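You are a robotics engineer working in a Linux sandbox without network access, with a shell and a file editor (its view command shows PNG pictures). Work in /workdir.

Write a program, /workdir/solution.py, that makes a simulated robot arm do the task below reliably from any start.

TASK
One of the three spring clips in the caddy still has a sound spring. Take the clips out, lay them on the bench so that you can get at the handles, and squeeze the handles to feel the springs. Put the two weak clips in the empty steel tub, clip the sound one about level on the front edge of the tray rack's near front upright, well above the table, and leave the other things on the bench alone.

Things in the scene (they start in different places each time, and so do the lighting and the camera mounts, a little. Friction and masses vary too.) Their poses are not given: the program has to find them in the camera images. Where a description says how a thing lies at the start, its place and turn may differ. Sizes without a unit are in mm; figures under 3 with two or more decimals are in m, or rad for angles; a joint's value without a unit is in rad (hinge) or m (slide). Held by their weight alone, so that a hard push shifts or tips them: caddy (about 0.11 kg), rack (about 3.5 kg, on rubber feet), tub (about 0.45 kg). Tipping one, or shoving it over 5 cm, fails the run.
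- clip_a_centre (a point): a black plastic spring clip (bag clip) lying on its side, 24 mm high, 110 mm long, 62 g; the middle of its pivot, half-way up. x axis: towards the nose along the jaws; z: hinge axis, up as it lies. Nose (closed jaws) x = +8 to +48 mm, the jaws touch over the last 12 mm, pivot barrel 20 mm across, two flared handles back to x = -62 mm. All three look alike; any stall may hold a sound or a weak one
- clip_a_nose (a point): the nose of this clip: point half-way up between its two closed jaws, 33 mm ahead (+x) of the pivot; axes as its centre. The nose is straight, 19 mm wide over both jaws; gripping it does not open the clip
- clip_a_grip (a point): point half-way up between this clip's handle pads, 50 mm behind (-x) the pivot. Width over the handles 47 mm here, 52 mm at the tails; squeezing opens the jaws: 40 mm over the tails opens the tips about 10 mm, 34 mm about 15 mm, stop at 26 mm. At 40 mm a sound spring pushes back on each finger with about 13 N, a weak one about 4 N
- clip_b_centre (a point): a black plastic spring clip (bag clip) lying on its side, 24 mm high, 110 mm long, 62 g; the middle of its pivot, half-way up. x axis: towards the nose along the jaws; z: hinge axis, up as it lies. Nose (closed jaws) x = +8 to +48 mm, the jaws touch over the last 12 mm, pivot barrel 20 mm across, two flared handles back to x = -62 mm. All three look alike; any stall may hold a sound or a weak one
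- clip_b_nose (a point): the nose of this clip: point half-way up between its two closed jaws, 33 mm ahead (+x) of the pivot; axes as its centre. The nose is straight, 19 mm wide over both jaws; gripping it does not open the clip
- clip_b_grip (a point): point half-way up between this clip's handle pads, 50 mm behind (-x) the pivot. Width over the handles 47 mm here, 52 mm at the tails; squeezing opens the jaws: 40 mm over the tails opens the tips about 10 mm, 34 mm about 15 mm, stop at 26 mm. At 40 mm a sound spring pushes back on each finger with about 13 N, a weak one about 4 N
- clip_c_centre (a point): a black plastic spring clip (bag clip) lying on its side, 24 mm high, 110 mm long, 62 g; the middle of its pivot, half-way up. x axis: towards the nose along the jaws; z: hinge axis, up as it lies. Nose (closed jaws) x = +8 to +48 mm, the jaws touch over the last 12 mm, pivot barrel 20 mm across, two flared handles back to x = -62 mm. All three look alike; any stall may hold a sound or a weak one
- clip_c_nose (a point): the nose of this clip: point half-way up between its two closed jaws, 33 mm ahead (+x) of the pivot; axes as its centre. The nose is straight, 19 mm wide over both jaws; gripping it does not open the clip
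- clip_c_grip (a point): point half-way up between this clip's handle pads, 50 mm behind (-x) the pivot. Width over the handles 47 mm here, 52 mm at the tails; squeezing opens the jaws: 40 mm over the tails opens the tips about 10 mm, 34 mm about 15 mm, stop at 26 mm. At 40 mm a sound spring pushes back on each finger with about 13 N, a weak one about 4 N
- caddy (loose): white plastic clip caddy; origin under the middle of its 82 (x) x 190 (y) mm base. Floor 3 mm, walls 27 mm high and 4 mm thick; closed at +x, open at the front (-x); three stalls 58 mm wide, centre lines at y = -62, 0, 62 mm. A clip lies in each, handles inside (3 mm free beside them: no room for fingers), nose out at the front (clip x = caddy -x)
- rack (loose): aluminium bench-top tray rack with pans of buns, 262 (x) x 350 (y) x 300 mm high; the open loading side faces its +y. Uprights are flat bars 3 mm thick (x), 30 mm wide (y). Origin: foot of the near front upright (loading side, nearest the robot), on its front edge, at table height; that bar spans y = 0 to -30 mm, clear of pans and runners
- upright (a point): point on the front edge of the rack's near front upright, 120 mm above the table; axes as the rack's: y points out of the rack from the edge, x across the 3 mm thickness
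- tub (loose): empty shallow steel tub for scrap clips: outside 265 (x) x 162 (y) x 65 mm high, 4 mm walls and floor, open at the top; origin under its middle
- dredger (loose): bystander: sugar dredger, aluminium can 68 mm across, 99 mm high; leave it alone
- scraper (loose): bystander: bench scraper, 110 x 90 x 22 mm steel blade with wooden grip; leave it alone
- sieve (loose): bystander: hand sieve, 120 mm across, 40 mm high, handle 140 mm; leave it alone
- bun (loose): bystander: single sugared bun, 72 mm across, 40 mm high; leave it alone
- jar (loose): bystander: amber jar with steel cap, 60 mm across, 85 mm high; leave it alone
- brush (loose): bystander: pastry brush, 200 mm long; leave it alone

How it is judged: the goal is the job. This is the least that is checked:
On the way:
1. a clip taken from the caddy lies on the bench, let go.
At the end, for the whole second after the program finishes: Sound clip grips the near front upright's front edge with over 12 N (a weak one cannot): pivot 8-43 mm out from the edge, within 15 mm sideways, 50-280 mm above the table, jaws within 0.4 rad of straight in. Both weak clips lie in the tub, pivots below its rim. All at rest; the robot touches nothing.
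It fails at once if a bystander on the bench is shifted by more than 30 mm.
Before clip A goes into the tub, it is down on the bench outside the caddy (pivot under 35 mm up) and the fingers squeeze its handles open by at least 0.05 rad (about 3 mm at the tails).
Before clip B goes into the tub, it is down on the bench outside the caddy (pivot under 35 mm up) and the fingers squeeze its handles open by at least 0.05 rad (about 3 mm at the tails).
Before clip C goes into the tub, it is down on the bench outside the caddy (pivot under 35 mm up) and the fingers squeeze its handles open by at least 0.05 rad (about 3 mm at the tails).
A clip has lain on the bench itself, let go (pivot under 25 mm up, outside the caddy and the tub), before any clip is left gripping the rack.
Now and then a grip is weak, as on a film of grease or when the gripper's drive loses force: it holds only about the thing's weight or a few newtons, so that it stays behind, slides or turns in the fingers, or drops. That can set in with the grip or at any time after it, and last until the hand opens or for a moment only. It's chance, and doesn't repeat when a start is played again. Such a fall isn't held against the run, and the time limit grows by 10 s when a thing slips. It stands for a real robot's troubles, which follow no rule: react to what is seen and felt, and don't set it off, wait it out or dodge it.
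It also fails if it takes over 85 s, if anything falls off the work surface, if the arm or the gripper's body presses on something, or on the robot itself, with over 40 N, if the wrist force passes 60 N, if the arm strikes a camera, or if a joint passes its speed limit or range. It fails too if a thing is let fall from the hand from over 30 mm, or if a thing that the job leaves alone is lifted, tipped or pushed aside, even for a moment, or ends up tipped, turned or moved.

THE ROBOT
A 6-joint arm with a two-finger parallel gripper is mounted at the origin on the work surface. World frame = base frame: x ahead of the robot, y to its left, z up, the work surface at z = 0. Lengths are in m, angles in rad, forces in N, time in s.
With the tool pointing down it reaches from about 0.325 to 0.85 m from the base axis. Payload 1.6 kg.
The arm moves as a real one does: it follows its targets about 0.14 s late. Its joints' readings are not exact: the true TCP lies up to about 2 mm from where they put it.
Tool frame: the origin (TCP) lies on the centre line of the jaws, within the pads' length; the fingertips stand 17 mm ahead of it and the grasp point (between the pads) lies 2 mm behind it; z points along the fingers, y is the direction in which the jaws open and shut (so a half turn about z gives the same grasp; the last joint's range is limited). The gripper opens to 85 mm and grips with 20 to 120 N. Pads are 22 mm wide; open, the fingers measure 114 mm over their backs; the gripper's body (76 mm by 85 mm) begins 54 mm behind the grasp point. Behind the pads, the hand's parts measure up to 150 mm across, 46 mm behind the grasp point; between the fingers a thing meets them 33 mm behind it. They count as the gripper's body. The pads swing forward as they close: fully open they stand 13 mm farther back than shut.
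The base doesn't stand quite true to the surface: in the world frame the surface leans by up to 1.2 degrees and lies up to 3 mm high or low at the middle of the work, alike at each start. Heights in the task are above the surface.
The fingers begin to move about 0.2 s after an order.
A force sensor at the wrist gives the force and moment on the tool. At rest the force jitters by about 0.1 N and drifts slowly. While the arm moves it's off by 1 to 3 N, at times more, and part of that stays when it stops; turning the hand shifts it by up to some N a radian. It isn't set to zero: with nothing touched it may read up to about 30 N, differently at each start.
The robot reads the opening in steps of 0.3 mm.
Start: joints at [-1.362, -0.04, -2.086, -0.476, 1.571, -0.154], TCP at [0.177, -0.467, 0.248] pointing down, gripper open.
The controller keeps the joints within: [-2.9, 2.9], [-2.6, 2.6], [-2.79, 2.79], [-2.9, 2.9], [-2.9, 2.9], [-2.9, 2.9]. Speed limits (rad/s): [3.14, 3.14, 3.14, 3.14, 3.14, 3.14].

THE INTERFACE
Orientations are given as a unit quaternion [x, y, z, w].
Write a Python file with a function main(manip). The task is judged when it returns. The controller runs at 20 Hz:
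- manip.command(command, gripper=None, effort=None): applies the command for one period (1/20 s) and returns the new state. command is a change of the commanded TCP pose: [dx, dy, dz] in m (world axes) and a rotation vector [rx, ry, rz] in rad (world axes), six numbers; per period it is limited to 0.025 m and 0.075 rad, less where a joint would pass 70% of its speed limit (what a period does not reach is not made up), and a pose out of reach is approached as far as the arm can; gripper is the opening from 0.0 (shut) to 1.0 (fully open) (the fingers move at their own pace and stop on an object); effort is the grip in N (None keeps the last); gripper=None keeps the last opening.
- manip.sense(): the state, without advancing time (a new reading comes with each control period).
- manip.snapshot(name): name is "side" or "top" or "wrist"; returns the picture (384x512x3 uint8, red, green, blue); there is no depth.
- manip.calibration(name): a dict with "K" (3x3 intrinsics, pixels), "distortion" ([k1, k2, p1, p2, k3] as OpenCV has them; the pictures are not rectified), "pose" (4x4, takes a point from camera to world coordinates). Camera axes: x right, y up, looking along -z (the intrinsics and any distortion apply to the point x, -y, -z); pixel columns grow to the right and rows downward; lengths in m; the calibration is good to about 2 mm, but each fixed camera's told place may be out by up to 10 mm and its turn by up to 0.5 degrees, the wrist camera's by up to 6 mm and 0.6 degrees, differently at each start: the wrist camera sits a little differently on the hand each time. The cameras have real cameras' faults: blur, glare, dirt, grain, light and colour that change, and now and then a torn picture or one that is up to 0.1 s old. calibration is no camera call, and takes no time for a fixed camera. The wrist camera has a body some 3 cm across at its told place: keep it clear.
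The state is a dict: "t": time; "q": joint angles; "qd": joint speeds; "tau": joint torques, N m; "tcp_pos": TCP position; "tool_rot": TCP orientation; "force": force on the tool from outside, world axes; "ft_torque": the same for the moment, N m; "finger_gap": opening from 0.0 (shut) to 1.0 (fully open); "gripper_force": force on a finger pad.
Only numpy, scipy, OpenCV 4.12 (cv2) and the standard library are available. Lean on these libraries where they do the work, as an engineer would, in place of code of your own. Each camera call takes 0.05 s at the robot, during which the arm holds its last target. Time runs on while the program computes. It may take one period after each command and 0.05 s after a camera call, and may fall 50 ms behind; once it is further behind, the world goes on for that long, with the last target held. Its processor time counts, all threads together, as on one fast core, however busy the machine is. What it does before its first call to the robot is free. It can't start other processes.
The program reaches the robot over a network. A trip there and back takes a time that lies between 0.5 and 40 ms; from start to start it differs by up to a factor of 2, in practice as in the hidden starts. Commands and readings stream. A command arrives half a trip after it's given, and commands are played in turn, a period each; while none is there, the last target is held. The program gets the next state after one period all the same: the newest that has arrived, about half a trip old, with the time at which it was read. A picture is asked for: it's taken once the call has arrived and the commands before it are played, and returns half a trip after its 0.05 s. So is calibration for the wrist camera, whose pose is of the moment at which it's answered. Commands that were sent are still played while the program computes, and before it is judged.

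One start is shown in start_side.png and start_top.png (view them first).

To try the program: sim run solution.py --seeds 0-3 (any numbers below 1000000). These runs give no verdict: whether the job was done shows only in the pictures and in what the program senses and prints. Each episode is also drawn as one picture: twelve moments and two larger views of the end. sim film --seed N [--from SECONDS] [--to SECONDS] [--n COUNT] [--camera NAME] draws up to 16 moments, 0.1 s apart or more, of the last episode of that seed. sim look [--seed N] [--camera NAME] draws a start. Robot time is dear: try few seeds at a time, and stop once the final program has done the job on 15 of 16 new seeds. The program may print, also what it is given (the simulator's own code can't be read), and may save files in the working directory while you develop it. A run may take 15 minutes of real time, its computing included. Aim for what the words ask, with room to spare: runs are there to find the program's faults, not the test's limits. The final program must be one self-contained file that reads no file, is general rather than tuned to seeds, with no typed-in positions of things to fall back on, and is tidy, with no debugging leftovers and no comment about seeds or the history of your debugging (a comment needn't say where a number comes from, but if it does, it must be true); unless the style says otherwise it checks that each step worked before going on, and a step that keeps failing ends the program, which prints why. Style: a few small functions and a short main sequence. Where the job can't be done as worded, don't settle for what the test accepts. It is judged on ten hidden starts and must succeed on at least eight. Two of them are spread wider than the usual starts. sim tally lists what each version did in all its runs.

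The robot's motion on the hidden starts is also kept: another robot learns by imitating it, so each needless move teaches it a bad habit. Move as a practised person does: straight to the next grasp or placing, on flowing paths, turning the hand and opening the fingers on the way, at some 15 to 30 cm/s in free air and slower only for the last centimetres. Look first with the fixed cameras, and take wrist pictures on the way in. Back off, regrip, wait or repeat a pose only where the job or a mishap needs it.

View /workdir/start_side.png

View /workdir/start_top.png

```bash
cd /workdir; ls -la; sim --help; sim run --help; sim film --help; sim look --help; nproc; python3 -c "import matplotlib, PIL"
```

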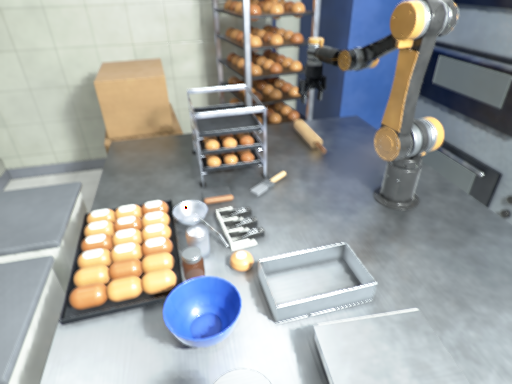

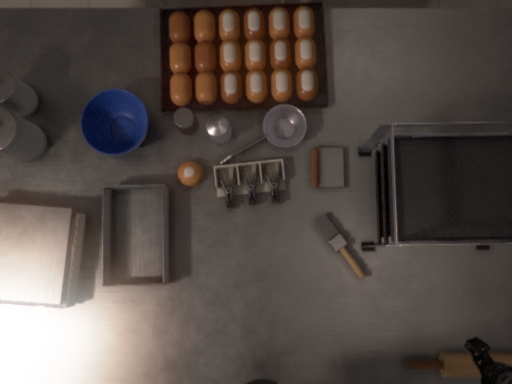

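```text
total 460
drwxr-xr-x  3 agent agent   4096 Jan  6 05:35 .
drwxr-xr-x 23 root  root    4096 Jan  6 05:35 ..
drwxr-xr-x  2 agent agent   4096 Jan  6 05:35 pics
-rw-r--r--  1 agent agent 227296 Jan  1  1970 start_side.png
-rw-r--r--  1 agent agent 226734 Jan  1  1970 start_top.png
usage: sim [-h] {run,look,film,tally} ...

positional arguments:
  {run,look,film,tally}

options:
  -h, --help            show this help message and exit
usage: sim run [-h] [--seeds SEEDS] [--film] program

positional arguments:
  program

options:
  -h, --help     show this help message and exit
  --seeds SEEDS
  --film
usage: sim film [-h] [--seed SEED] [--from START] [--to STOP] [--n N]
                [--camera CAMERA]

options:
  -h, --help       show this help message and exit
  --seed SEED
  --from START
  --to STOP
  --n N
  --camera CAMERA
usage: sim look [-h] [--seed SEED] [--camera CAMERA]

options:
  -h, --help       show this help message and exit
  --seed SEED
  --camera CAMERA
4
Traceback (most recent call last):
  File "<string>", line 1, in <module>
    import matplotlib, PIL
ModuleNotFoundError: No module named 'matplotlib'
```

```bash
cd /workdir; for s in 0 1 2 3; do sim look --seed $s; done; sim look --seed 0 --camera wrist; ls pics; python3 -c "import cv2,scipy,numpy;print(cv2.__version__,scipy.__version__,numpy.__version__)"; sim tally
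```

```text
picture: /workdir/pics/look_1.png
picture: /workdir/pics/look_2.png
picture: /workdir/pics/look_3.png
picture: /workdir/pics/look_4.png
picture: /workdir/pics/look_5.png
look_1.png
look_2.png
look_3.png
look_4.png
look_5.png
4.12.0 1.16.1 2.3.5
no runs yet
```

View /workdir/pics/look_1.png

View /workdir/pics/look_2.png

View /workdir/pics/look_5.png

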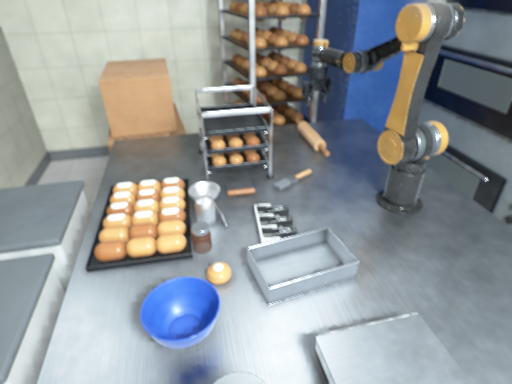

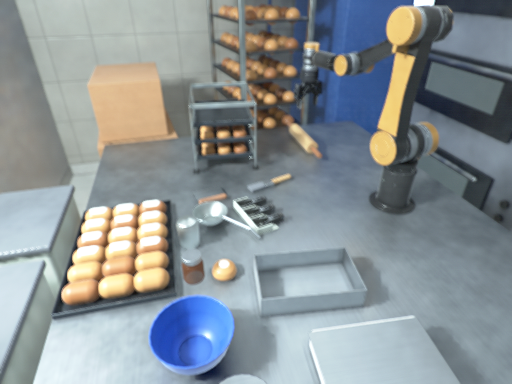

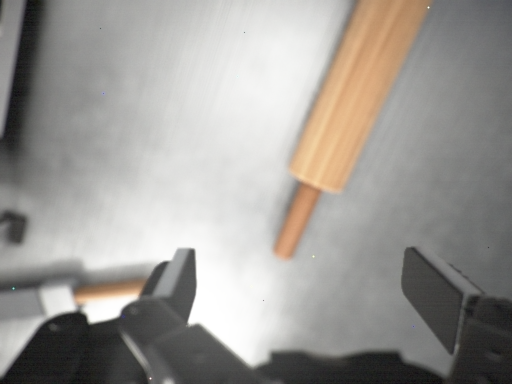

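```bash
cd /workdir; mkdir -p dev data; cat > dev/grab.py <<'E'
import numpy as np, pickle, time
def main(m):
    s=m.sense(); d={'s':s}
    for n in ('top','side','wrist'):
        d[n]=[m.snapshot(n) for _ in range(3)]; d[n+'_cal']=m.calibration(n)
    np.set_printoptions(precision=4,suppress=True)
    print(s)
    for n in ('top','side','wrist'): print(n,d[n+'_cal'])
    pickle.dump(d,open('data/grab_%d.pkl'%time.time_ns(),'wb'))
E
time sim run dev/grab.py --seeds 0-1; for s in $(seq 0 15); do sim look --seed $s --camera top; done; ls data pics
```

```text
seed 0: ran (1.82 s)
  peaks (forces smoothed over 0.04 s; joint_speed as a share of its limit): {'wrist_N': 0.01, 'joint_speed': 0.0}
  printed:
    {'t': 0.0, 'q': array([-1.363 , -0.038 , -2.0863, -0.4734,  1.569 , -0.1539]), 'qd': array([ 0.0002, -0.0002, -0.0005, -0.0007, -0.0005,  0.    ]), 'tau': array([  0.2589, -15.2281,  19.6529,  -4.3279,   0.0348,   0.0145]), 'tcp_pos': array([ 0.1764, -0.4673,  0.247 ]), 'tool_rot': array([ 0.8228, -0.5684, -0.0021, -0.0008]), 'force': array([ 2.9305,  5.5274, -9.2518]), 'ft_torque': array([ 0.1804, -0.0131,  0.0505]), 'gripper_force': 0.0, 'finger_gap': 1.0005386416861826}
    top {'K': array([[484.0533,   0.    , 268.94  ],
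           [  0.    , 484.0533, 202.9133],
           [  0.    ,   0.    ,   1.    ]]), 'distortion': array([-0.0024,  0.    ,  0.    ,  0.    ,  0.    ]), 'pose': array([[ 0.0083,  0.9966, -0.0819,  0.4389],
           [-0.9999,  0.0088,  0.0062, -0.0232],
           [ 0.0069,  0.0819,  0.9966,  1.3208],
           [ 0.    ,  0.    ,  0.    ,  1.    ]])}
    side {'K': array([[340.856,   0.   , 255.568],
           [  0.   , 340.856, 191.656],
           [  0.   ,   0.   ,   1.   ]]), 'distortion': array([0., 0., 0., 0., 0.]), 'pose': array([[-0.9769, -0.1054,  0.1861,  0.7562],
           [ 0.2137, -0.5179,  0.8283,  0.9243],
           [ 0.0091,  0.8489,  0.5284,  0.7   ],
           [ 0.    ,  0.    ,  0.    ,  1.    ]])}
    wrist {'K': array([[338.3467,   0.    , 255.18  ],
           [  0.    , 338.3467, 186.5933],
           [  0.    ,   0.    ,   1.    ]]), 'distortion': array([0.0232, 0.    , 0.    , 0.    , 0.    ]), 'pose': array([[-0.9353,  0.3411,  0.0936,  0.2141],
           [-0.3538, -0.9022, -0.2469, -0.524 ],
           [ 0.0002, -0.2641,  0.9645,  0.3713],
           [ 0.    ,  0.    ,  0.    ,  1.    ]])}
seed 1: ran (1.82 s)
  peaks (forces smoothed over 0.04 s; joint_speed as a share of its limit): {'wrist_N': 0.01, 'joint_speed': 0.0}
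  printed:
    {'t': 0.0, 'q': array([-1.363 , -0.038 , -2.0864, -0.4734,  1.569 , -0.1538]), 'qd': array([-0.0003,  0.0001, -0.0004, -0.0005,  0.0007,  0.0006]), 'tau': array([  0.2668, -15.2755,  19.6708,  -4.3225,   0.0748,   0.0337]), 'tcp_pos': array([ 0.1765, -0.4673,  0.2469]), 'tool_rot': array([ 0.8227, -0.5684, -0.0021, -0.0008]), 'force': array([ 0.7941, -5.3443, -2.3877]), 'ft_torque': array([0.0237, 0.0065, 0.011 ]), 'gripper_force': 0.0, 'finger_gap': 1.0005386416861826}
    top {'K': array([[484.0533,   0.    , 268.94  ],
           [  0.    , 484.0533, 202.9133],
           [  0.    ,   0.    ,   1.    ]]), 'distortion': array([-0.0024,  0.    ,  0.    ,  0.    ,  0.    ]), 'pose': array([[ 0.0147,  0.9962, -0.0856,  0.4331],
           [-0.9995,  0.0171,  0.0272, -0.0011],
           [ 0.0286,  0.0851,  0.996 ,  1.2994],
           [ 0.    ,  0.    ,  0.    ,  1.    ]])}
    side {'K': array([[340.856,   0.   , 255.568],
           [  0.   , 340.856, 191.656],
           [  0.   ,   0.   ,   1.   ]]), 'distortion': array([0., 0., 0., 0., 0.]), 'pose': array([[-0.9685, -0.1216,  0.2175,  0.7727],
           [ 0.249 , -0.5007,  0.829 ,  0.9213],
           [ 0.0081,  0.857 ,  0.5152,  0.6961],
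           [ 0.    ,  0.    ,  0.    ,  1.    ]])}
    wrist {'K': array([[338.3467,   0.    , 255.18  ],
           [  0.    , 338.3467, 186.5933],
           [  0.    ,   0.    ,   1.    ]]), 'distortion': array([0.0232, 0.    , 0.    , 0.    , 0.    ]), 'pose': array([[-0.9353,  0.3411,  0.0936,  0.2141],
           [-0.3538, -0.9022, -0.2469, -0.524 ],
           [ 0.0002, -0.2641,  0.9645,  0.3713],
           [ 0.    ,  0.    ,  0.    ,  1.    ]])}
2 run
picture: /workdir/pics/look_6.png
picture: /workdir/pics/look_7.png
picture: /workdir/pics/look_8.png
picture: /workdir/pics/look_9.png
picture: /workdir/pics/look_10.png
picture: /workdir/pics/look_11.png
picture: /workdir/pics/look_12.png
picture: /workdir/pics/look_13.png
picture: /workdir/pics/look_14.png
picture: /workdir/pics/look_15.png
picture: /workdir/pics/look_16.png
picture: /workdir/pics/look_17.png
picture: /workdir/pics/look_18.png
picture: /workdir/pics/look_19.png
picture: /workdir/pics/look_20.png
picture: /workdir/pics/look_21.png
data:
grab_1799213797954874103.pkl
grab_1799213798283933263.pkl

pics:
look_1.png
look_10.png
look_11.png
look_12.png
look_13.png
look_14.png
look_15.png
look_16.png
look_17.png
look_18.png
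look_19.png
look_2.png
look_20.png
look_21.png
look_3.png
look_4.png
look_5.png
look_6.png
look_7.png
look_8.png
look_9.png

real	0m5.257s
user	0m0.024s
sys	0m0.004s
```

```bash
cd /workdir; python3 -c "
import cv2,numpy as np
I=[cv2.imread('pics/look_%d.png'%i) for i in range(6,22)]
for k in range(2):
  J=I[k*8:k*8+8]+[I[0]*0]
  cv2.imwrite('data/m%d.png'%k,np.vstack([np.hstack(J[r*3:r*3+3]) for r in range(3)]))
"
```

View /workdir/data/m0.png

View /workdir/data/m1.png

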